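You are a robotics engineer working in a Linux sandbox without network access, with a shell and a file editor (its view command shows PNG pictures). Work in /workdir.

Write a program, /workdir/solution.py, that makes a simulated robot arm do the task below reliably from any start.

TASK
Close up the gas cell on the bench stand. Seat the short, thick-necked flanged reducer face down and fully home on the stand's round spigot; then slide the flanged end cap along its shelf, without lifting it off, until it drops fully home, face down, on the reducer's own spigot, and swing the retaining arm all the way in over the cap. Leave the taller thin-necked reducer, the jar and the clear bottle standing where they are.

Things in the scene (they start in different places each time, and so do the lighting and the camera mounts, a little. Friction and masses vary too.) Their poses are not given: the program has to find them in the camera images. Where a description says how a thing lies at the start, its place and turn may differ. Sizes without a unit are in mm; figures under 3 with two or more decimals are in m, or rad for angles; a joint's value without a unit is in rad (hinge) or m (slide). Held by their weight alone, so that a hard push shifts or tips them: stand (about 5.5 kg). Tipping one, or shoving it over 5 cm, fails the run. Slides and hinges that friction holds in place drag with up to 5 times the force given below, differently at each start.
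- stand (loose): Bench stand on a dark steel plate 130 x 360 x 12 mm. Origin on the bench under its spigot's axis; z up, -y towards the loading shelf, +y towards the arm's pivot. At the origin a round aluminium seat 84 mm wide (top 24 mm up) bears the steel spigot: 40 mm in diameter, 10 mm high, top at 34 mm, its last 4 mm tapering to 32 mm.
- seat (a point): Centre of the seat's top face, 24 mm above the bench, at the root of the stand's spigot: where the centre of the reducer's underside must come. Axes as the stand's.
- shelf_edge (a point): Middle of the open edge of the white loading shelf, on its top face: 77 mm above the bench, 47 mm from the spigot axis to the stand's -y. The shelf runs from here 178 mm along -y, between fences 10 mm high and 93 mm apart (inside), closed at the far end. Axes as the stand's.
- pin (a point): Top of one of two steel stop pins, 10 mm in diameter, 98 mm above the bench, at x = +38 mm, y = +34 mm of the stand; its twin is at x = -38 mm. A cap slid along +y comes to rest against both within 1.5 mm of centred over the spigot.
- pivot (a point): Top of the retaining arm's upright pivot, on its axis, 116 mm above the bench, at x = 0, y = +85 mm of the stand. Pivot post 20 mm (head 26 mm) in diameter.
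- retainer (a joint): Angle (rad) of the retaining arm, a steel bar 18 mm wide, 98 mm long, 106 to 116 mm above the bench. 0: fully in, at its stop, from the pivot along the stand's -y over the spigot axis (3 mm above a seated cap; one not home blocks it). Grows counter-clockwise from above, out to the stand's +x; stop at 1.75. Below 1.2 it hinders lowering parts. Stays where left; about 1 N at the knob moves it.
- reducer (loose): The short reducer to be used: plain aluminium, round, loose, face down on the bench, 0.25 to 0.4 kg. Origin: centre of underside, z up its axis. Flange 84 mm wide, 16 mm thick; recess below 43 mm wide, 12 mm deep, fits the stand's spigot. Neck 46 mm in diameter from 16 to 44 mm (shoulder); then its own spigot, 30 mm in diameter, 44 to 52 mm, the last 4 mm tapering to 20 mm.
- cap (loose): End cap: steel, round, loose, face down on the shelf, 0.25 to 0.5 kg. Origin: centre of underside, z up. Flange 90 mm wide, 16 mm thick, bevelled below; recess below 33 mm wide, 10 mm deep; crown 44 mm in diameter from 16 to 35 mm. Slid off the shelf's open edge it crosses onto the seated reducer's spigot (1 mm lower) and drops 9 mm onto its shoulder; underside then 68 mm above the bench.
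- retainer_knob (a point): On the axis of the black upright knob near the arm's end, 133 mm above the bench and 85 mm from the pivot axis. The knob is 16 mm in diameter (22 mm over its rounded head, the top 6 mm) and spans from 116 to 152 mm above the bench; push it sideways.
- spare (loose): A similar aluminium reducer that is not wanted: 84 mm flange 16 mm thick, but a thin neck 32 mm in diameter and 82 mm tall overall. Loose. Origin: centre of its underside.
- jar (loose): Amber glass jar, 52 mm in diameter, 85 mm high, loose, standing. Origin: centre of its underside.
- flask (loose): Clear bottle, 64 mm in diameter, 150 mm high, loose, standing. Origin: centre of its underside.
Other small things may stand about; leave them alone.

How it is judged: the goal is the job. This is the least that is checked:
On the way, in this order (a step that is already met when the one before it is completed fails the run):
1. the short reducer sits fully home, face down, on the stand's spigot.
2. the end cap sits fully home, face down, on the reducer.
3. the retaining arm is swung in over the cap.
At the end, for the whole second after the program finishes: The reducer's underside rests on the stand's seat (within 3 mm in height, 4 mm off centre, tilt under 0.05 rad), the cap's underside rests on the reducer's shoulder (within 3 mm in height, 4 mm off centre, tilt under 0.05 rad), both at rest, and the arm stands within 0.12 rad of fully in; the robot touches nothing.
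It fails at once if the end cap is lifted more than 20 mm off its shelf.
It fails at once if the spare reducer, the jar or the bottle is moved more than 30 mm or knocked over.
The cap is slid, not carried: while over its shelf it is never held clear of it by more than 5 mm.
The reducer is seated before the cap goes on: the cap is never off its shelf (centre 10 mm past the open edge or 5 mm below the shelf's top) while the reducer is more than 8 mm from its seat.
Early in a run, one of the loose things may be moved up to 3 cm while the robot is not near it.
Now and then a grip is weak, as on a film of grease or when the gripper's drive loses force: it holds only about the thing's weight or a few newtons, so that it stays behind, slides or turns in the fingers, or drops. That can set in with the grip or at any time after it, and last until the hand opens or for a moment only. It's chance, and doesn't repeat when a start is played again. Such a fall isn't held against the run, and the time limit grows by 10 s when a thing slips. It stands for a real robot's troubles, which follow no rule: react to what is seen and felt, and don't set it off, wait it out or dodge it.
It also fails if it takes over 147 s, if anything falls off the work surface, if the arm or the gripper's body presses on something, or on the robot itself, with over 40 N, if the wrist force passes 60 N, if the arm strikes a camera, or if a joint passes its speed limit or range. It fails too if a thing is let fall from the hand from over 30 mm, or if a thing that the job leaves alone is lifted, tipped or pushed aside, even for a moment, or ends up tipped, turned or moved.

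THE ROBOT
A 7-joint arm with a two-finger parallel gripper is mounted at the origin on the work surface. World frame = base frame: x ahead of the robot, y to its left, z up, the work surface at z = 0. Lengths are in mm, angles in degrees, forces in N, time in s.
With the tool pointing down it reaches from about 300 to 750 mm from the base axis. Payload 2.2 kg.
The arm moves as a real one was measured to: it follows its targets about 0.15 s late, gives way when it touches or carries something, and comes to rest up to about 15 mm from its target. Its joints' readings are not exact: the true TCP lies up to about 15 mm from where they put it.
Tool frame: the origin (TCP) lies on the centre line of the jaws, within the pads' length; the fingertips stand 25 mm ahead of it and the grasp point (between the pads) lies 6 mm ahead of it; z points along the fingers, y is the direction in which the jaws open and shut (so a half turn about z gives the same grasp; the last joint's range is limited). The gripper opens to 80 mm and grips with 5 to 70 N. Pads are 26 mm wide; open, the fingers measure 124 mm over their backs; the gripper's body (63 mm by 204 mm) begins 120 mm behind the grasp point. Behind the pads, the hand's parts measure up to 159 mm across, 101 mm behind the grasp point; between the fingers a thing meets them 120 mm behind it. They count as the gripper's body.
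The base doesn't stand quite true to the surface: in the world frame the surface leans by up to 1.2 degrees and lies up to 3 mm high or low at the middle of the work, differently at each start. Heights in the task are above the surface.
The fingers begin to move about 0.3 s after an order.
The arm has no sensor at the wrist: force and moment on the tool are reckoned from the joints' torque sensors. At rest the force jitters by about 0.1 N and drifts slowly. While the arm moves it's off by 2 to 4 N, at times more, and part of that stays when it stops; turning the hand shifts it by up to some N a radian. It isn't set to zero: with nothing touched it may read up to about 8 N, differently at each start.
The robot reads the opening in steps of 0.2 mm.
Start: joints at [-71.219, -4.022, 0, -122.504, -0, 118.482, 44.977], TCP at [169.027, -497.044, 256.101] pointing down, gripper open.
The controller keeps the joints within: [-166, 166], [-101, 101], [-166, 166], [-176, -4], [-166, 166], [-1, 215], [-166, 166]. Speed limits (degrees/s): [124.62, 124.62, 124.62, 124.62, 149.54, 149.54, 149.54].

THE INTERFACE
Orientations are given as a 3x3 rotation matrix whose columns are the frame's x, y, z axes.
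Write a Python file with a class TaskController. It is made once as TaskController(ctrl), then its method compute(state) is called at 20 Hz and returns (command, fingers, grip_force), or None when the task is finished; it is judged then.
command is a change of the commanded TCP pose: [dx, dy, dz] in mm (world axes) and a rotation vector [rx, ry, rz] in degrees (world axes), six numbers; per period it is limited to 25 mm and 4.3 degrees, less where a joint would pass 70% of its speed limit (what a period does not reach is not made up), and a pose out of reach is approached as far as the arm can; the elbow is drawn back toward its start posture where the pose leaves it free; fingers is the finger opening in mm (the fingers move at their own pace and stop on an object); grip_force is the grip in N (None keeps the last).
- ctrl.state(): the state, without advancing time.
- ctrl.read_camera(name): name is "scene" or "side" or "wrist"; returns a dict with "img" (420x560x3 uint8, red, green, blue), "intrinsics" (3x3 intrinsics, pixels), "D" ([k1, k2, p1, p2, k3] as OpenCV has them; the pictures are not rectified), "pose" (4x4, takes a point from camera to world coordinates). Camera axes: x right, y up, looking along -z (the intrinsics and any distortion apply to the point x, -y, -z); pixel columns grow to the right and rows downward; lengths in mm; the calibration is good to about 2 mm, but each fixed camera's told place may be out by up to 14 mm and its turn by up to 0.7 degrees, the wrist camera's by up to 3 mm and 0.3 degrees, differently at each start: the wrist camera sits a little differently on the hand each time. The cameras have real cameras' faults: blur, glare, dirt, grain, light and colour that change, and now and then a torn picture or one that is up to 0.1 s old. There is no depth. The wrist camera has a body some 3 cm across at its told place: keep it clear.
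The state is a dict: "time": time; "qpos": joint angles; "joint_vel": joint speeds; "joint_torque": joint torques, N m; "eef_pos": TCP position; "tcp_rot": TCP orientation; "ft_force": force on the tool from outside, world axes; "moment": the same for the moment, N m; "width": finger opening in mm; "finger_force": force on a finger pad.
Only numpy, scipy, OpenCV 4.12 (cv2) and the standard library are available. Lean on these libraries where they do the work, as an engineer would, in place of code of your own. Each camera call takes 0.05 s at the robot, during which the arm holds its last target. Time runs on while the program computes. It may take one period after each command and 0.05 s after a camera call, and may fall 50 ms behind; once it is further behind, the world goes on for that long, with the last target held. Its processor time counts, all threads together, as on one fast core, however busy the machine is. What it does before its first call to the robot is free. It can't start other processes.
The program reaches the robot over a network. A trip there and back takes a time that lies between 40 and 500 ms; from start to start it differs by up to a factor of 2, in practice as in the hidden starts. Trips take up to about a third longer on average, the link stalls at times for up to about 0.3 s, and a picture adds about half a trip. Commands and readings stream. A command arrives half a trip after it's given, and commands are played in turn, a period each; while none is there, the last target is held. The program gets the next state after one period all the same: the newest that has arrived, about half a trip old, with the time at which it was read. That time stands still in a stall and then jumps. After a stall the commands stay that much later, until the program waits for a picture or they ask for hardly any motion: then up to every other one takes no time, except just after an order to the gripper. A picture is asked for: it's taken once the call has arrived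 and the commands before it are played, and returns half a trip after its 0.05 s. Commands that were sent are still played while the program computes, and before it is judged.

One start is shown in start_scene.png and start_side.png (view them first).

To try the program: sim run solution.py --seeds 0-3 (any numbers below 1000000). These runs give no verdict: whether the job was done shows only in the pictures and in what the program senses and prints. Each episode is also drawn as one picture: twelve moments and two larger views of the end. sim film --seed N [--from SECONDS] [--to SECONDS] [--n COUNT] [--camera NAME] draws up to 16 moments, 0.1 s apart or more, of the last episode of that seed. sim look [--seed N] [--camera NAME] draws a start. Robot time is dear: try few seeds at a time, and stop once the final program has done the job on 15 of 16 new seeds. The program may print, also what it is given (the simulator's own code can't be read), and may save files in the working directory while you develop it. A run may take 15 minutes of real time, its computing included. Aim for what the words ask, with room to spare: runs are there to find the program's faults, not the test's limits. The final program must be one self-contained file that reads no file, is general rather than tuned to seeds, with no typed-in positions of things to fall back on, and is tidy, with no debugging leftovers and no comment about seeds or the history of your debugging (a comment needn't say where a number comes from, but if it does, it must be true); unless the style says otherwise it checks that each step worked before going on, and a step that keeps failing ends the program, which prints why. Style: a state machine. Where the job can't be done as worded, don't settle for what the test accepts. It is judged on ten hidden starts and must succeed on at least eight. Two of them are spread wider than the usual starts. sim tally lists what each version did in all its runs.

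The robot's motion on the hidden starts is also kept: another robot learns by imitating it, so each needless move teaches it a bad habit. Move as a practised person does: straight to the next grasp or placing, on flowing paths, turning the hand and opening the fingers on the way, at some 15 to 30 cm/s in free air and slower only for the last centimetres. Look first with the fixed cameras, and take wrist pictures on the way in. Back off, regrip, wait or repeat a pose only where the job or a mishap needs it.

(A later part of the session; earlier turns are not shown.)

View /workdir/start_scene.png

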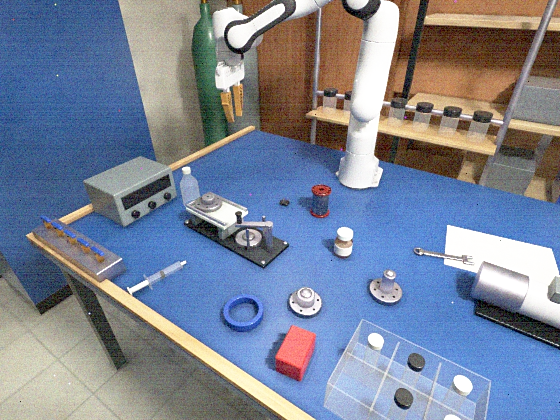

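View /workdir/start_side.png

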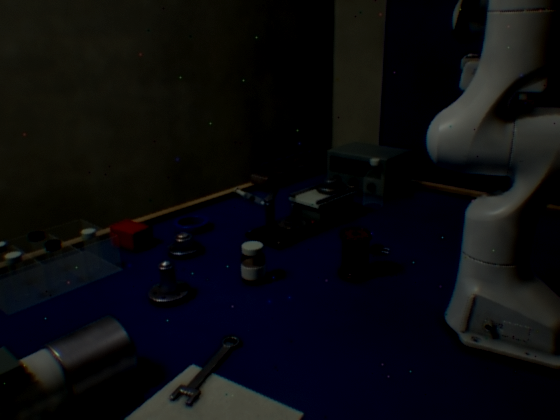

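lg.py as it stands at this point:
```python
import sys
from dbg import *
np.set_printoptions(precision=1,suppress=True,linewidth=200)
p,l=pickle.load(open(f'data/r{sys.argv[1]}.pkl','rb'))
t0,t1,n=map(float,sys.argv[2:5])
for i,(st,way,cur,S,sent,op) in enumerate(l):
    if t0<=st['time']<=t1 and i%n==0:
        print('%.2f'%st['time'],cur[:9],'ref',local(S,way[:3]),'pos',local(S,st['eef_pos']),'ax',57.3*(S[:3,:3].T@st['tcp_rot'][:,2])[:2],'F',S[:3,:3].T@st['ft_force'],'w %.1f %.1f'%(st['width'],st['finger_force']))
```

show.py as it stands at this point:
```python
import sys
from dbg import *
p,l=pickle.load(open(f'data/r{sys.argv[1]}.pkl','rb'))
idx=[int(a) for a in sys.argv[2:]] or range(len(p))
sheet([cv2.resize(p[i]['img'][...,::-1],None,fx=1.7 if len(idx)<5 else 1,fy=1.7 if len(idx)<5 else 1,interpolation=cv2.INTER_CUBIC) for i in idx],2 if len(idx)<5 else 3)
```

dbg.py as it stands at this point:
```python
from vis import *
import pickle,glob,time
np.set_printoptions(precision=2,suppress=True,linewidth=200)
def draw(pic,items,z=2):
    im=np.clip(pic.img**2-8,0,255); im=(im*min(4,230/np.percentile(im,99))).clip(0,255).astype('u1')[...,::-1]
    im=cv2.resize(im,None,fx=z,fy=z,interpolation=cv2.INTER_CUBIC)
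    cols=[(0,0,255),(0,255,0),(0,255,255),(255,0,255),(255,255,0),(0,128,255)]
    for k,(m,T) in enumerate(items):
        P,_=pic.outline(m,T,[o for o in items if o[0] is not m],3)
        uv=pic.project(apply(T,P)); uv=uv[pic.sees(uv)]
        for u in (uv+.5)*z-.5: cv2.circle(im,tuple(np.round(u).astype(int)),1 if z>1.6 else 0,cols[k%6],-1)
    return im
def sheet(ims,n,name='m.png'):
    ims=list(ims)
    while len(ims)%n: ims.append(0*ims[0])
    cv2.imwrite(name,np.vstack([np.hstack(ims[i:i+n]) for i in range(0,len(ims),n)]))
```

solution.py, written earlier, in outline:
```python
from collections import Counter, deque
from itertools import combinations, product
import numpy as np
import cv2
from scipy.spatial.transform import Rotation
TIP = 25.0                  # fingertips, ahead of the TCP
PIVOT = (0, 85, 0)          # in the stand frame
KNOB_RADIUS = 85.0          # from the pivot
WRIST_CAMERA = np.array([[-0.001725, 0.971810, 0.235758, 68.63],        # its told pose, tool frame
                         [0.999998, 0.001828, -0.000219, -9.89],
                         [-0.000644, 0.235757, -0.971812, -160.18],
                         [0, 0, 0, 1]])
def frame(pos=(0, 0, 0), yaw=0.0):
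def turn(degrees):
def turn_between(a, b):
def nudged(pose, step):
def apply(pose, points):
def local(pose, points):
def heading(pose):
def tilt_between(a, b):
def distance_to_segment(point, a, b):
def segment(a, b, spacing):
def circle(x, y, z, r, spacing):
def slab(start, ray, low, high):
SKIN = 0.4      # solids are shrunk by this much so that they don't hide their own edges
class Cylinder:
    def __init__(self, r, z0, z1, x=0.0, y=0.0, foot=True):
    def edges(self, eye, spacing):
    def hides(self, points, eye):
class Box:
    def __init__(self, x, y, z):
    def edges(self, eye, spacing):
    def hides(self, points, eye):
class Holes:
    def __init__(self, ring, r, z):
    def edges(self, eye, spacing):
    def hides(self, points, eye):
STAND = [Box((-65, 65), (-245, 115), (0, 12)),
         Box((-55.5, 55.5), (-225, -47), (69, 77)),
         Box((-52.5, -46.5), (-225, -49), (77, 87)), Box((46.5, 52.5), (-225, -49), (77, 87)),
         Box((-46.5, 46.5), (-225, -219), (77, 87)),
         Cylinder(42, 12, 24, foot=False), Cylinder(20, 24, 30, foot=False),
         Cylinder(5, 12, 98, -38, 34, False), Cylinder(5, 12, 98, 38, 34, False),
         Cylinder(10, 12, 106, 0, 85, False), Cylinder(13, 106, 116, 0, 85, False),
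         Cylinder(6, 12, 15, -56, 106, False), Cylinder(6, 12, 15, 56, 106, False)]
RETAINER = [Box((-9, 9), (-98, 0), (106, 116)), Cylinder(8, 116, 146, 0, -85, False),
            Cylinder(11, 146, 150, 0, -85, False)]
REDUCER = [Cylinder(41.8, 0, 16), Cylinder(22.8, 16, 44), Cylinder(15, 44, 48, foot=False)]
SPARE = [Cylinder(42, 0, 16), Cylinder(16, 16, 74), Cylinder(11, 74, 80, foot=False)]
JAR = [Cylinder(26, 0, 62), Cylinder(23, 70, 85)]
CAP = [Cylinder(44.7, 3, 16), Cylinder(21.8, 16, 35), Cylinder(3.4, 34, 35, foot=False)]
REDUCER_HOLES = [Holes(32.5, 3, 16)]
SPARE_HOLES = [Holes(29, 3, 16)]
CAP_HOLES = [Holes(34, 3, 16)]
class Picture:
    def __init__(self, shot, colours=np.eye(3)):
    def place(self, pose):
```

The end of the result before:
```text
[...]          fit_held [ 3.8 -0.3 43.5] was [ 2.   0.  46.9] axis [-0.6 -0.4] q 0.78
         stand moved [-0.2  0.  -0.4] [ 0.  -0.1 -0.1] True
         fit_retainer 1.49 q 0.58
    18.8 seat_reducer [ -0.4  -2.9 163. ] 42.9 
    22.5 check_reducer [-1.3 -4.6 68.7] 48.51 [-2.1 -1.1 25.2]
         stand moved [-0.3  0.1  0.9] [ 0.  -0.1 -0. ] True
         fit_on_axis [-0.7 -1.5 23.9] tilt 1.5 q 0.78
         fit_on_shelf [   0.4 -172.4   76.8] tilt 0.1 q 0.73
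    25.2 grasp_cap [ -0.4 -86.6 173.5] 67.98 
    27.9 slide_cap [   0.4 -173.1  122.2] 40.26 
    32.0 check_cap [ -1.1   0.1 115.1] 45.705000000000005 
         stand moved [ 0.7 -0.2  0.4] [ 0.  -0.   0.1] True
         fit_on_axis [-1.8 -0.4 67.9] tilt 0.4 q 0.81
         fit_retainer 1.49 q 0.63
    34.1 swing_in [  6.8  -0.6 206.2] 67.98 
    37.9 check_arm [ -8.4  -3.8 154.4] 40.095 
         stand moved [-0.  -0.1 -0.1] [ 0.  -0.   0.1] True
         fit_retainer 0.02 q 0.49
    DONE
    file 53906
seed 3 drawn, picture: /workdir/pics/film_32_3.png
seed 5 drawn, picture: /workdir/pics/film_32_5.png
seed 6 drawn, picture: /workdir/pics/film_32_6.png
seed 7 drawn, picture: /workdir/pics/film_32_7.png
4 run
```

```bash
cd /workdir; python3 lg.py 81345 17.5 22 3; echo; python3 lg.py 81345 25.5 33 3; echo; python3 lg.py 81345 39 42 3; echo; python3 lg.py 53906 28 32.5 3; python3 show.py 81345 2 4 5 6
```

View /workdir/m.png

```text
17.71 seat_redu ref [  0.8  -1.6 164.6] pos [  0.8  -1.3 165. ] ax [-0.2  0.5] F [-3.4 -3.5 -2.7] w 41.1 45.0
17.88 seat_redu ref [  0.4  -1.9 158.4] pos [  0.8  -1.3 165. ] ax [-0.2  0.5] F [-3.2 -3.6 -2.7] w 41.1 45.0
18.02 seat_redu ref [  0.3  -2.1 150.8] pos [  0.8  -1.3 165. ] ax [-0.2  0.5] F [-3.3 -3.6 -2.8] w 41.1 45.0
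18.18 seat_redu ref [  0.3  -2.1 142.6] pos [  0.8  -1.3 165. ] ax [-0.2  0.5] F [-3.3 -3.5 -2.8] w 41.1 45.0
18.32 seat_redu ref [  0.3  -2.1 134.3] pos [  0.8  -1.3 165. ] ax [-0.2  0.5] F [-3.3 -3.6 -2.7] w 41.1 45.0
18.48 seat_redu ref [  0.3  -2.1 126.1] pos [ -0.4  -1.7 163. ] ax [-0.3  0.4] F [-3.1 -3.3 -2. ] w 41.1 45.0
18.57 seat_redu ref [  0.3  -2.1 117.8] pos [ -1.3  -2.5 158.8] ax [-0.3  0.2] F [-3.3 -3.2 -1.9] w 41.1 45.0
18.77 seat_redu ref [  0.3  -2.1 109.6] pos [ -1.8  -3.2 147.5] ax [-0.4  0. ] F [-3.6 -3.3 -2. ] w 41.1 45.0
18.93 seat_redu ref [  0.3  -2.1 101.3] pos [ -1.7  -3.1 139. ] ax [-0.4  0. ] F [-4.1 -3.3 -2.1] w 41.1 45.0
19.06 seat_redu ref [ 0.3 -2.1 93.1] pos [ -1.7  -3.  131.8] ax [-0.4  0.1] F [-4.3 -2.8 -2.1] w 41.1 45.0
19.23 seat_redu ref [ 0.3 -2.1 84.8] pos [ -1.8  -2.9 122.4] ax [-0.4  0.1] F [-3.3 -2.3 -1.8] w 41.1 45.0
19.37 seat_redu ref [ 0.3 -2.1 76.6] pos [ -1.8  -2.8 115.1] ax [-0.4  0.1] F [-3.2 -2.4 -1.3] w 41.1 45.0
19.50 seat_redu ref [ 0.3 -2.1 69.9] pos [ -1.9  -2.8 107.8] ax [-0.4  0.1] F [-3.4 -2.5 -1.3] w 41.1 45.0
19.68 seat_redu ref [ 0.3 -2.1 67.8] pos [-2.  -2.7 97.7] ax [-0.3  0.1] F [-3.  -3.  -1.1] w 41.1 45.0
19.82 seat_redu ref [ 0.3 -2.1 67.8] pos [-2.  -2.6 90. ] ax [-0.3  0.1] F [-3.3 -3.2 -0.3] w 41.1 45.0
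19.98 seat_redu ref [ 0.3 -2.1 67.8] pos [-2.1 -2.6 81.8] ax [-0.3  0.1] F [-3.8 -2.6 -0.3] w 41.1 45.0
20.13 seat_redu ref [ 0.1 -2.1 68.3] pos [-1.6 -2.4 73.8] ax [-0.3  0.1] F [-3.6 -1.6 -0.5] w 41.1 45.0
20.15 seat_redu ref [-1.5 -2.4 73.3] pos [-1.6 -2.5 73. ] ax [-0.3  0.1] F [-11.4  -2.3  23.2] w 41.1 45.0
20.41 seat_redu ref [-1.6 -2.4 73.8] pos [-1.7 -2.5 73. ] ax [-0.3  0.1] F [-9.1 -2.  10.5] w 41.1 45.0
20.58 seat_redu ref [-1.6 -2.4 73.8] pos [-1.7 -2.5 73. ] ax [-0.3  0.1] F [-9.3 -1.9 10.8] w 41.1 45.0
20.73 seat_redu ref [-1.6 -2.4 73.8] pos [-1.7 -2.5 73. ] ax [-0.3  0.1] F [-8.9 -2.  10.6] w 41.1 45.0
20.86 seat_redu ref [-1.6 -2.4 73.8] pos [-1.8 -2.5 73.2] ax [-0.3  0.1] F [-4.7 -1.7  4.1] w 41.1 45.0
21.02 check_red ref [-1.6 -2.4 73.9] pos [-2.  -2.5 73.1] ax [-0.3  0.1] F [-3.7 -1.6  2.6] w 49.7 0.0
21.17 check_red ref [-1.6 -2.4 77. ] pos [-2.4 -2.6 72.7] ax [-0.3  0.1] F [-3.2 -1.9  2.3] w 63.5 0.0
21.32 check_red ref [-1.6 -2.4 89.7] pos [-2.5 -2.6 72.7] ax [-0.3  0.1] F [-3.1 -1.9  2.3] w 67.8 0.0
21.46 check_red ref [ -1.6  -2.4 112.1] pos [-2.5 -2.6 72.7] ax [-0.3  0.1] F [-3.3 -1.8  2.5] w 68.0 0.0
21.62 check_red ref [ -1.6  -3.1 136.9] pos [-2.5 -2.6 72.7] ax [-0.3  0.1] F [-3.2 -1.8  2.4] w 68.0 0.0
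21.77 check_red ref [ -1.5  -9.7 156.6] pos [-2.4 -2.6 72.8] ax [-0.3  0.1] F [-3.5 -1.8  2.1] w 68.0 0.0
21.91 check_red ref [ -1.1 -26.9 166.9] pos [-1.5 -2.5 76.4] ax [-0.1  0.1] F [-3.9 -1.5 -0.7] w 68.0 0.0

25.52 grasp_cap ref [   0.4 -130.8  124. ] pos [   0.3 -132.2  122.5] ax [-0.2  0.2] F [-5.  -2.2  3.2] w 68.0 0.0
25.67 grasp_cap ref [   0.4 -130.8  124. ] pos [   0.4 -132.2  122.5] ax [-0.2  0.2] F [-5.  -2.1  3.2] w 64.7 0.0
25.82 grasp_cap ref [   0.4 -130.8  124. ] pos [   0.4 -132.2  122.5] ax [-0.2  0.2] F [-4.9 -2.2  3. ] w 49.8 0.0
25.95 slide_cap ref [   0.4 -130.7  124. ] pos [   0.6 -132.3  122.5] ax [-0.2  0.2] F [-5.  -2.   2.5] w 38.1 45.2
26.10 slide_cap ref [   0.4 -127.   123.9] pos [   0.5 -132.3  122.5] ax [-0.2  0.2] F [-4.9 -2.2  2.9] w 37.8 45.0
26.21 slide_cap ref [   0.4 -114.   123.8] pos [   0.5 -132.3  122.5] ax [-0.2  0.2] F [-4.9 -2.1  2.9] w 37.8 45.0
26.38 slide_cap ref [  0.3 -95.  123.5] pos [   0.6 -132.2  122.5] ax [-0.2  0.2] F [-4.9 -2.1  3. ] w 37.8 45.0
26.57 slide_cap ref [  0.2 -75.5 123.2] pos [   0.5 -132.2  122.5] ax [-0.2  0.2] F [-4.9 -2.4  3. ] w 37.8 45.0
26.72 slide_cap ref [  0.1 -56.  123. ] pos [   0.5 -132.2  122.5] ax [-0.2  0.2] F [-5.  -3.3  3.1] w 37.8 45.0
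26.77 slide_cap ref [  0.1 -37.4 122.7] pos [   0.6 -132.   122.5] ax [-0.2  0.1] F [-5.4 -4.3  3.4] w 37.8 45.0
27.02 slide_cap ref [  0.  -23.7 122.5] pos [   1.5 -117.7  122.6] ax [-0.2 -0.2] F [-4.5 -8.5  2.4] w 37.8 45.0
27.18 slide_cap ref [  0.  -15.5 122.4] pos [  1.6 -95.4 122.7] ax [-0.2 -0.1] F [-3.4 -7.6  1.9] w 37.8 45.0
27.31 slide_cap ref [ -0.   -8.7 122.3] pos [  1.2 -76.7 122.9] ax [-0.2 -0.2] F [-3.5 -7.2  3.3] w 37.8 45.0
27.47 slide_cap ref [  0.   -2.  122.2] pos [  1.  -57.8 123.2] ax [-0.1 -0.2] F [-4.  -7.7  3.3] w 37.8 45.0
27.62 slide_cap ref [  0.    3.4 121.8] pos [  1.5 -47.7 123.8] ax [-0.  -1.1] F [ -5.7 -15.    6.6] w 37.9 45.0
27.77 slide_cap ref [  0.    5.3 120.8] pos [  2.4 -45.6 124.5] ax [ 0.1 -1.9] F [ -8.1 -18.7   9. ] w 37.9 45.0
27.86 slide_cap ref [  0.    4.7 118.7] pos [  3.2 -44.  125.4] ax [ 0.3 -2.2] F [ -9.1 -20.2   9.9] w 37.9 45.0
28.03 slide_cap ref [  0.    3.4 115.3] pos [  3.4 -41.1 127.1] ax [ 0.2 -2.7] F [ -7.7 -22.2   9.9] w 37.9 45.0
28.23 slide_cap ref [  0.    2.3 112.5] pos [  3.8 -32.2 128. ] ax [ 0.3 -2.8] F [ -5.1 -20.6   8.8] w 37.9 45.0
28.37 slide_cap ref [  0.    2.  111.6] pos [  3.5 -24.6 128.1] ax [ 0.3 -2.8] F [ -3.4 -17.3   7.3] w 37.9 45.0
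28.46 slide_cap ref [  0.    2.  111.5] pos [  3.3 -21.7 127.9] ax [ 0.3 -2.8] F [ -3.8 -16.7   6.4] w 37.9 45.0
28.66 slide_cap ref [  0.    2.  111.5] pos [  3.2 -21.5 126.9] ax [ 0.3 -2.8] F [ -3.4 -17.9   8.4] w 37.9 45.0
28.79 slide_cap ref [  0.    2.  111.5] pos [  3.  -22.6 125.5] ax [ 0.4 -2.8] F [ -3.4 -17.4  10.3] w 37.9 45.0
28.98 slide_cap ref [  0.    2.  111.5] pos [  2.9 -24.  123.8] ax [ 0.5 -2.7] F [ -4.2 -17.1  11.6] w 37.9 45.0
29.12 slide_cap ref [  0.    2.  111.5] pos [  2.9 -24.2 123.6] ax [ 0.5 -2.7] F [ -4.3 -17.2  12. ] w 37.9 45.0
29.28 slide_cap ref [  0.    2.  111.5] pos [  2.9 -24.1 123.6] ax [ 0.5 -2.7] F [ -4.3 -17.3  11.8] w 37.9 45.0
29.41 slide_cap ref [  0.    2.  111.5] pos [  2.9 -24.1 123.6] ax [ 0.5 -2.7] F [ -4.3 -17.4  12. ] w 37.9 45.0
29.57 slide_cap ref [  0.    2.  112.1] pos [  2.9 -24.2 123.6] ax [ 0.5 -2.6] F [ -4.3 -17.4  11.9] w 37.9 45.0
29.68 slide_cap ref [  0.    2.8 116.2] pos [  2.9 -24.2 123.6] ax [ 0.5 -2.6] F [ -4.3 -17.4  11.8] w 37.9 45.0
29.88 slide_cap ref [  0.   6. 121.] pos [  2.9 -24.2 123.6] ax [ 0.5 -2.6] F [ -4.2 -17.4  12. ] w 37.9 45.0
30.03 slide_cap ref [  0.    8.9 121.4] pos [  3.  -24.2 123.6] ax [ 0.5 -2.6] F [ -4.3 -17.3  11.8] w 37.9 45.0
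30.18 slide_cap ref [ -0.    8.9 119.8] pos [  2.9 -24.2 123.6] ax [ 0.5 -2.5] F [ -4.3 -17.2  11.9] w 37.9 45.0
30.28 slide_cap ref [  0.    7.  117.3] pos [  2.9 -24.3 123.6] ax [ 0.5 -2.5] F [ -4.1 -17.1  11.8] w 37.9 45.0
30.48 slide_cap ref [ -0.    4.3 114.2] pos [  3.  -23.3 125.3] ax [ 0.5 -2.4] F [ -4.1 -16.6   7.6] w 37.9 45.0
30.62 slide_cap ref [  0.    2.5 112.1] pos [  3.  -20.6 127.9] ax [ 0.4 -2.4] F [ -4.3 -19.    5.9] w 37.9 45.0
30.75 slide_cap ref [  0.    2.  111.6] pos [  3.2 -19.8 128.5] ax [ 0.4 -2.4] F [ -5.1 -20.4   6.7] w 37.9 45.0
30.84 slide_cap ref [  0.    2.  111.5] pos [  3.2 -19.8 128.5] ax [ 0.4 -2.4] F [ -4.8 -20.1   6.8] w 37.9 45.0
31.05 slide_cap ref [  0.    2.  111.5] pos [  2.9 -21.3 127. ] ax [ 0.4 -2.4] F [ -4.2 -17.8   9.4] w 37.9 45.0
31.16 slide_cap ref [  0.    2.  111.5] pos [  2.9 -22.8 125.3] ax [ 0.4 -2.4] F [ -4.6 -16.8  10.9] w 37.9 45.0
31.36 slide_cap ref [  0.    2.  111.5] pos [  2.9 -24.3 123.6] ax [ 0.4 -2.3] F [ -5.2 -16.3  12.3] w 37.9 45.0
31.52 slide_cap ref [  0.    2.  111.5] pos [  3.  -24.4 123.4] ax [ 0.4 -2.3] F [ -5.5 -16.6  12.5] w 37.9 45.0
31.64 slide_cap ref [  0.    2.  111.5] pos [  3.  -24.4 123.4] ax [ 0.4 -2.3] F [ -5.6 -16.4  12.5] w 37.9 45.0
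31.82 slide_cap ref [  0.    2.  111.5] pos [  3.  -24.4 123.4] ax [ 0.4 -2.3] F [ -5.5 -16.4  12.6] w 37.9 45.0
31.98 slide_cap ref [  0.    2.  111.5] pos [  3.  -24.4 123.4] ax [ 0.4 -2.3] F [ -5.5 -16.3  12.5] w 37.9 45.0
32.12 slide_cap ref [  0.    2.  111.5] pos [  3.  -24.4 123.4] ax [ 0.4 -2.3] F [ -5.6 -16.4  12.5] w 37.9 45.0
32.25 slide_cap ref [  0.    2.  111.5] pos [  3.  -24.4 123.4] ax [ 0.4 -2.3] F [ -5.6 -16.4  12.5] w 37.9 45.0
32.38 slide_cap ref [  0.    2.  111.5] pos [  3.  -24.4 123.4] ax [ 0.4 -2.3] F [ -5.7 -16.4  12.4] w 37.9 45.0
32.56 slide_cap ref [  0.    2.  111.5] pos [  3.  -24.4 123.4] ax [ 0.4 -2.3] F [ -5.5 -16.3  12.5] w 37.9 45.0
32.67 slide_cap ref [  0.    2.  111.5] pos [  2.9 -24.4 123.4] ax [ 0.4 -2.3] F [ -5.1 -16.   11.1] w 40.4 14.3
32.88 check_cap ref [  0.    2.  113.7] pos [  0.9  -6.8 115.6] ax [ 0.3 -0.8] F [-4.3 -7.  10.2] w 58.6 4.6
32.99 check_cap ref [  0.    2.  126.5] pos [  3.   -6.  116.7] ax [ 0.6 -0.7] F [-2.9 -5.3  4.5] w 66.8 2.4

39.17 slide_cap ref [  0.6 -34.2 123.3] pos [  1.5 -51.3 122.8] ax [-0.2  0.1] F [-4.2 -3.2  0.7] w 37.9 45.0
39.33 slide_cap ref [  0.1 -22.1 122.8] pos [  1.5 -51.3 122.7] ax [-0.2  0.1] F [-4.2 -3.2  0.7] w 37.9 45.0
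39.42 slide_cap ref [ -0.  -14.4 122.6] pos [  1.5 -51.3 122.8] ax [-0.2  0.1] F [-4.3 -3.3  0.9] w 37.9 45.0
39.62 slide_cap ref [  0.   -7.6 122.5] pos [  1.5 -51.3 122.8] ax [-0.2  0.1] F [-4.2 -3.6  0.8] w 37.9 45.0
39.77 slide_cap ref [  0.   -1.  122.4] pos [  1.3 -48.9 122.7] ax [-0.2  0.1] F [-3.9 -6.8  0.6] w 37.9 45.0
39.88 slide_cap ref [  0.    3.9 121.9] pos [  0.9 -42.1 122.7] ax [-0.2 -0. ] F [-3.  -7.4 -0.3] w 37.9 45.0
40.06 slide_cap ref [  0.    5.3 120.8] pos [ -0.6 -23.6 122.5] ax [-0.2 -0.1] F [-3.7 -6.1  0.2] w 37.9 45.0
40.23 slide_cap ref [ -0.    4.5 118.5] pos [ -1.3 -16.  122.4] ax [-0.2 -0.2] F [-4.3 -6.3  0.5] w 37.9 45.0
40.36 slide_cap ref [  0.    3.2 115. ] pos [ -1.3 -12.  122.4] ax [-0.1 -0.2] F [-4.6 -6.5  0.8] w 37.9 45.0
40.52 slide_cap ref [ -0.    2.2 112.4] pos [ -1.7  -3.7 121.5] ax [-0.2 -0.1] F [-4.7 -4.  -1.7] w 37.9 45.0
40.62 slide_cap ref [ -0.    2.  111.8] pos [ -1.5  -0.9 120.3] ax [-0.2 -0.4] F [-3.9 -5.6 -0.5] w 37.9 45.0
40.75 slide_cap ref [ -0.    2.  111.8] pos [ -1.   -0.4 119.2] ax [-0.3 -0.4] F [-3.8 -5.3 -0.3] w 37.9 45.0
40.98 slide_cap ref [ -0.    1.8 112.1] pos [ -0.6  -0.2 115.9] ax [-0.2 -0.4] F [-4.3 -3.1 -0.6] w 37.9 45.0
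41.07 slide_cap ref [ -0.5  -0.  115.5] pos [ -0.6  -0.3 114. ] ax [-0.3 -0.4] F [-6.8 -3.6  4.6] w 38.1 45.0
41.28 slide_cap ref [ -0.6  -0.2 115.9] pos [ -0.6  -0.4 114. ] ax [-0.3 -0.4] F [-7.  -3.5  6. ] w 38.1 45.0
41.40 slide_cap ref [ -0.6  -0.2 115.9] pos [ -0.6  -0.4 114. ] ax [-0.3 -0.4] F [-7.  -3.5  5.9] w 38.1 45.0
41.58 slide_cap ref [ -0.6  -0.2 115.9] pos [ -0.6  -0.4 114. ] ax [-0.3 -0.4] F [-7.1 -3.5  5.9] w 38.1 45.0
41.70 slide_cap ref [ -0.6  -0.2 115.9] pos [ -0.6  -0.5 114. ] ax [-0.3 -0.4] F [-6.8 -2.7  4.7] w 38.1 45.0
41.80 slide_cap ref [ -0.6  -0.2 115.9] pos [ -0.6  -0.6 114.2] ax [-0.2 -0.3] F [-5.3 -1.5  1.5] w 38.1 45.0

28.02 slide_cap ref [   0.4 -171.9  124. ] pos [   0.4 -173.   122.1] ax [-0.2  0.1] F [-3.5 -3.2  3.4] w 40.3 45.0
28.16 slide_cap ref [   0.4 -165.4  123.9] pos [   0.3 -173.1  122.1] ax [-0.2  0.1] F [-3.9 -3.   4.7] w 40.3 45.0
28.32 slide_cap ref [   0.3 -149.6  123.7] pos [   0.3 -173.   122.1] ax [-0.2  0.1] F [-3.8 -3.3  4.6] w 40.3 45.0
28.47 slide_cap ref [   0.3 -130.2  123.5] pos [   0.3 -173.   122.1] ax [-0.2  0.2] F [-3.9 -3.3  4.8] w 40.3 45.0
28.62 slide_cap ref [   0.2 -110.7  123.2] pos [   0.3 -173.   122.1] ax [-0.2  0.2] F [-3.7 -3.1  4.7] w 40.3 45.0
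28.77 slide_cap ref [  0.2 -91.2 123. ] pos [   0.4 -173.   122.1] ax [-0.2  0.1] F [-3.5 -3.8  3. ] w 40.3 45.0
28.87 slide_cap ref [  0.1 -71.7 122.7] pos [   0.4 -172.8  122.2] ax [-0.3 -0. ] F [-3.7 -6.   1.7] w 40.3 45.0
29.02 slide_cap ref [  0.1 -52.2 122.5] pos [   1.1 -167.4  122.2] ax [-0.3 -0.3] F [-3.2 -9.   0.8] w 40.3 45.0
29.22 slide_cap ref [  0.  -34.2 122.3] pos [   2.4 -142.   122.5] ax [-0.2 -0.1] F [-2.2 -7.6  0.7] w 40.3 45.0
29.38 slide_cap ref [  0.  -21.7 122.1] pos [   2.4 -119.3  122.8] ax [-0.2 -0.1] F [-1.9 -7.8  1.6] w 40.3 45.0
29.49 slide_cap ref [  0.  -14.2 122. ] pos [   2.1 -104.6  122.9] ax [-0.2 -0.2] F [-2.  -7.2  1.3] w 40.3 45.0
29.68 slide_cap ref [  0.   -7.4 121.9] pos [  1.7 -81.9 123.1] ax [-0.2 -0.2] F [-3.9 -8.4  1.6] w 40.3 45.0
29.82 slide_cap ref [  0.   -0.8 121.7] pos [  1.6 -63.6 123.4] ax [-0.1 -0.3] F [-3.3 -8.4  2.3] w 40.3 45.0
29.98 slide_cap ref [ -0.    4.  121.3] pos [  1.2 -42.6 123.4] ax [-0.1 -0.3] F [-2.9 -7.5  2.9] w 40.3 45.0
30.11 slide_cap ref [  0.    5.3 120.1] pos [  0.9 -30.3 123.3] ax [-0.1 -0.3] F [-3.7 -7.3  2.7] w 40.3 45.0
30.27 slide_cap ref [  0.    4.5 117.7] pos [  0.7 -22.  123.3] ax [-0.1 -0.4] F [-4.1 -7.8  3.2] w 40.3 45.0
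30.43 slide_cap ref [  0.    3.2 114.2] pos [  0.7 -16.7 123.2] ax [-0.1 -0.4] F [-3.8 -8.2  3.2] w 40.3 45.0
30.56 slide_cap ref [  0.    2.2 111.8] pos [  0.7 -10.8 123.1] ax [-0.1 -0.4] F [-3.9 -7.6  3. ] w 40.3 45.0
30.72 slide_cap ref [  0.    2.  111.2] pos [ -0.9  -1.9 121.2] ax [-0.2 -0.4] F [-3.4 -2.4 -2.4] w 40.3 45.0
30.86 slide_cap ref [  0.    2.  111.2] pos [ -1.2   0.8 119.4] ax [-0.1 -0.4] F [-3.2 -5.5 -1.4] w 40.3 45.0
31.02 slide_cap ref [ -0.1   1.9 111.6] pos [ -1.1   0.8 116.8] ax [-0.1 -0.4] F [-3.3 -4.5 -1.1] w 40.3 45.0
31.15 slide_cap ref [ -1.    0.9 116.3] pos [ -1.1   0.2 115.1] ax [-0.1 -0.4] F [-4.  -3.5  3.6] w 40.3 45.0
31.28 slide_cap ref [ -1.1   0.8 116.8] pos [ -1.1   0.1 115. ] ax [-0.1 -0.4] F [-4.3 -3.5  4.5] w 40.3 45.0
31.45 slide_cap ref [ -1.1   0.8 116.8] pos [ -1.1   0.2 115. ] ax [-0.2 -0.4] F [-4.4 -3.5  4.9] w 40.3 45.0
31.59 slide_cap ref [ -1.1   0.8 116.8] pos [ -1.1   0.1 115. ] ax [-0.2 -0.4] F [-4.2 -3.5  4.9] w 40.3 45.0
31.77 slide_cap ref [ -1.1   0.8 116.8] pos [ -1.1   0.1 115. ] ax [-0.2 -0.3] F [-4.2 -3.3  4.9] w 40.3 45.0
31.92 slide_cap ref [ -1.1   0.8 116.8] pos [ -1.1   0.  115.1] ax [-0.1 -0.2] F [-3.9 -3.   1.8] w 40.3 45.0
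32.08 check_cap ref [ -1.1   0.8 117.5] pos [ -1.1   0.2 115.1] ax [-0.1 -0.1] F [-3.6 -2.5  1.1] w 51.0 0.0
32.22 check_cap ref [ -1.1   0.8 126. ] pos [ -1.1   0.4 115.1] ax [-0.1 -0. ] F [-3.6 -2.4  1.2] w 64.7 0.0
32.36 check_cap ref [ -0.8   0.8 146.6] pos [ -1.1   0.5 115.1] ax [-0.1 -0. ] F [-3.7 -2.5  1. ] w 67.8 0.0
```

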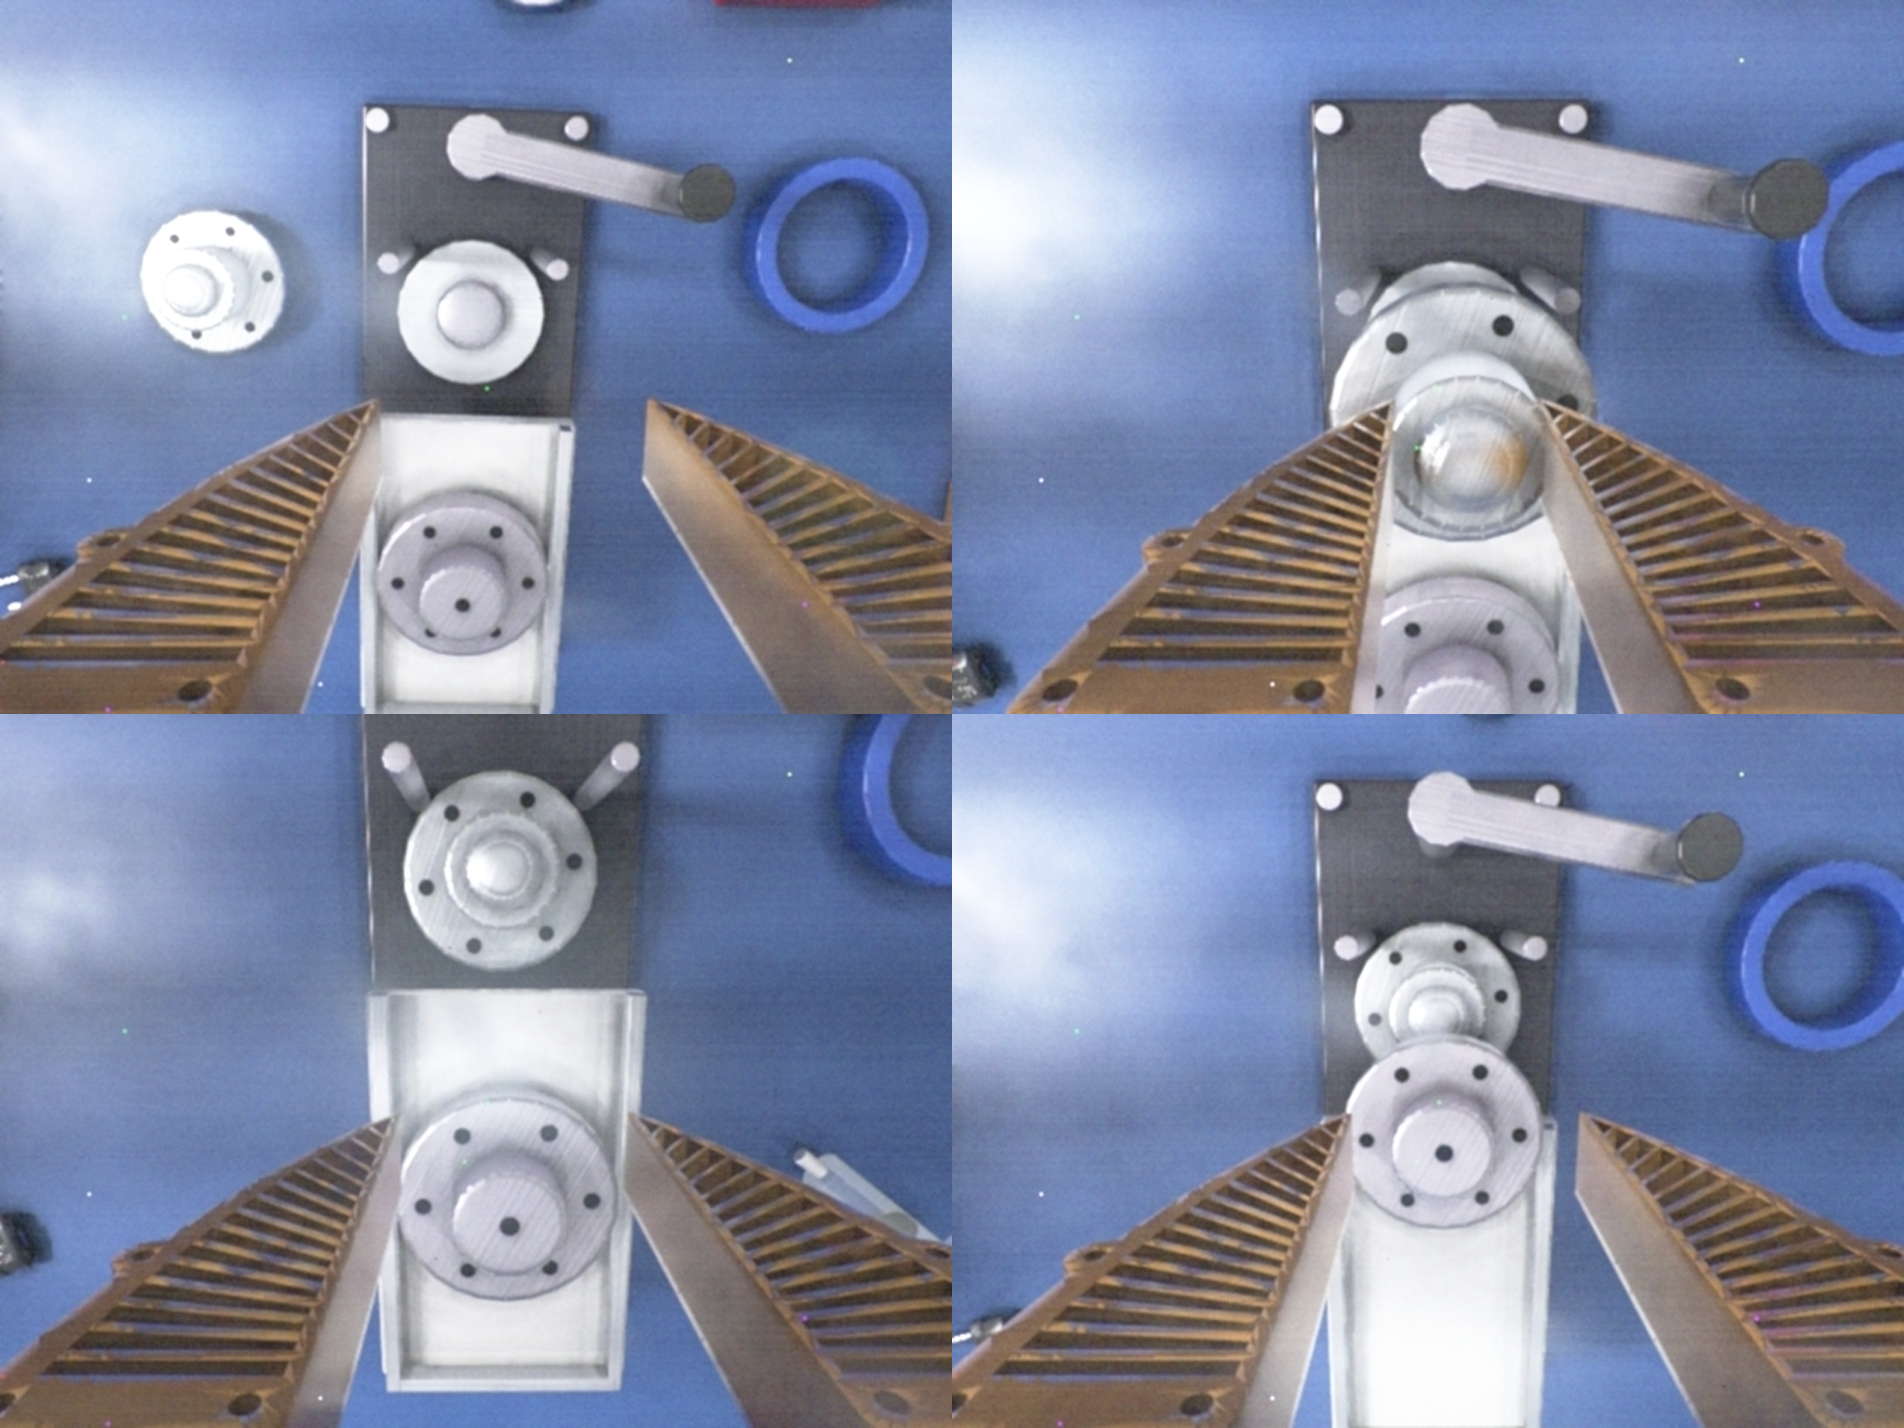

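```bash
cd /workdir; cat > t8.py <<'E'
from dbg import *
from solution import *
A=[];B=[]
for f in glob.glob('data/r*'):
    p,l=pickle.load(open(f,'rb'))
    r=[]
    for d in p:
        if d['name']=='wrist' and d['state']['finger_force']<1:
            tool=d['pose']@np.linalg.inv(WRIST_CAMERA);F=Fingers(d['state']['width'])
            pic = Picture(d, colours=np.array([[1.0, 0, -1]] * 3)); sc, seen = pic.search([F], [tool], grid(4, 0.5), 1.0)
            seen, q = pic.fit([F], seen, tool, (3, 3, 1.5, 0.02, 0.02, 0.02), reaches=(4, 3, 2));r.append(f"{-local(tool,seen[:3,3]).round(1)} {q:.2f}")
    print(f,*r)
    st=dict(l[0][0]);T=kinematics(np.radians(st['qpos']))[0];st['eef_pos']=T[:3,3];st['tcp_rot']=T[:3,:3]
    arm=Arm(st);n=[a[2] for a in l]
    for i,a in enumerate(l[:-2]):
        arm.load=3.2*(a[2] in('carry_reducer','aim_reducer','seat_reducer'))
        prev=arm.drag.copy();arm.command(a[1])
        pic=a[0]['time']-l[i-1][0]['time']>.45 and i>5
        if pic or (a[2] in('grip_reducer','grasp_cap') and a[0]['width']>60 and l[i+1][0]['width']<=60) or (a[2]=='seat_reducer' and 85<local(a[3],a[0]['eef_pos'])[2]<=88):
            T=frame(a[0]['eef_pos']);T[:3,:3]=a[0]['tcp_rot'];W=to_pose(within_reach(l[i-1][1]))
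            e=np.r_[T[:3,3]-W[:3,3],turn_between(W[:3,:3],T[:3,:3])]
            _,tip,fl=kinematics(arm.q);C=tip@np.linalg.inv(JOINT_STIFFNESS+fl.T@FLANGE_STIFFNESS@fl)*np.r_[[1000]*3,[57.3]*3][:,None]
            M=np.c_[C*prev,C@tip[2],C@tip[2]*arm.lift/3.2];w=np.array([1,1,1,3,3,1.])
            if a[2]=='seat_reducer' and not pic: w[2]=0
            A.append(M*w[:,None]);B.append(e*w)
A=np.vstack(A);B=np.array(B);x=np.linalg.lstsq(np.r_[A,np.eye(9)],np.r_[B.ravel(),np.zeros(9)],rcond=None)[0]
print(len(B),'excess',x);print(np.sqrt((B**2).mean(0)),np.sqrt(((B-(A@x).reshape(-1,6))**2).mean(0)))
E
python3 t8.py
```

```text
data/r53906.pkl [-0.3  0.3  0.5] 0.59 [-0.2  0.5  0.9] 0.78 [-0.4  0.5  0.7] 0.64 [-0.5  0.4  0.3] 0.64 [-0.4  0.6  0.1] 0.39
data/r78405.pkl [-2.7 -0.6 -0.2] 0.49 [-2.3 -0.9 -0.3] 0.60 [-2.7 -0.8 -0.2] 0.53 [-2.9 -0.4 -0.2] 0.45 [-3.3 -0.3 -0.1] 0.56
data/r72997.pkl [-0.7 -0.5  0.2] 0.60 [ 0.8 -0.3  0.8] 0.66 [-1.  -0.3  1. ] 0.62 [-0.9 -0.4  0.4] 0.61 [-0.8 -0.1 -0.1] 0.54
data/r81345.pkl [ 0.  -1.   1.1] 0.45 [ 0.4 -1.1  1.5] 0.75 [ 0.1 -0.7 -0. ] 0.33 [ 0.1 -1.2  0.6] 0.45 [-0.1 -1.1  1. ] 0.47 [-0.1 -1.   1.1] 0.50 [ 0.1 -1.   0.2] 0.32
35 excess [-0.43  0.32 -0.3   0.14 -0.05  0.01 -0.02 -0.86 -2.38]
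[1.67 1.42 1.7  0.51 0.75 0.14] [1.44 1.31 1.01 0.57 0.56 0.13]
```

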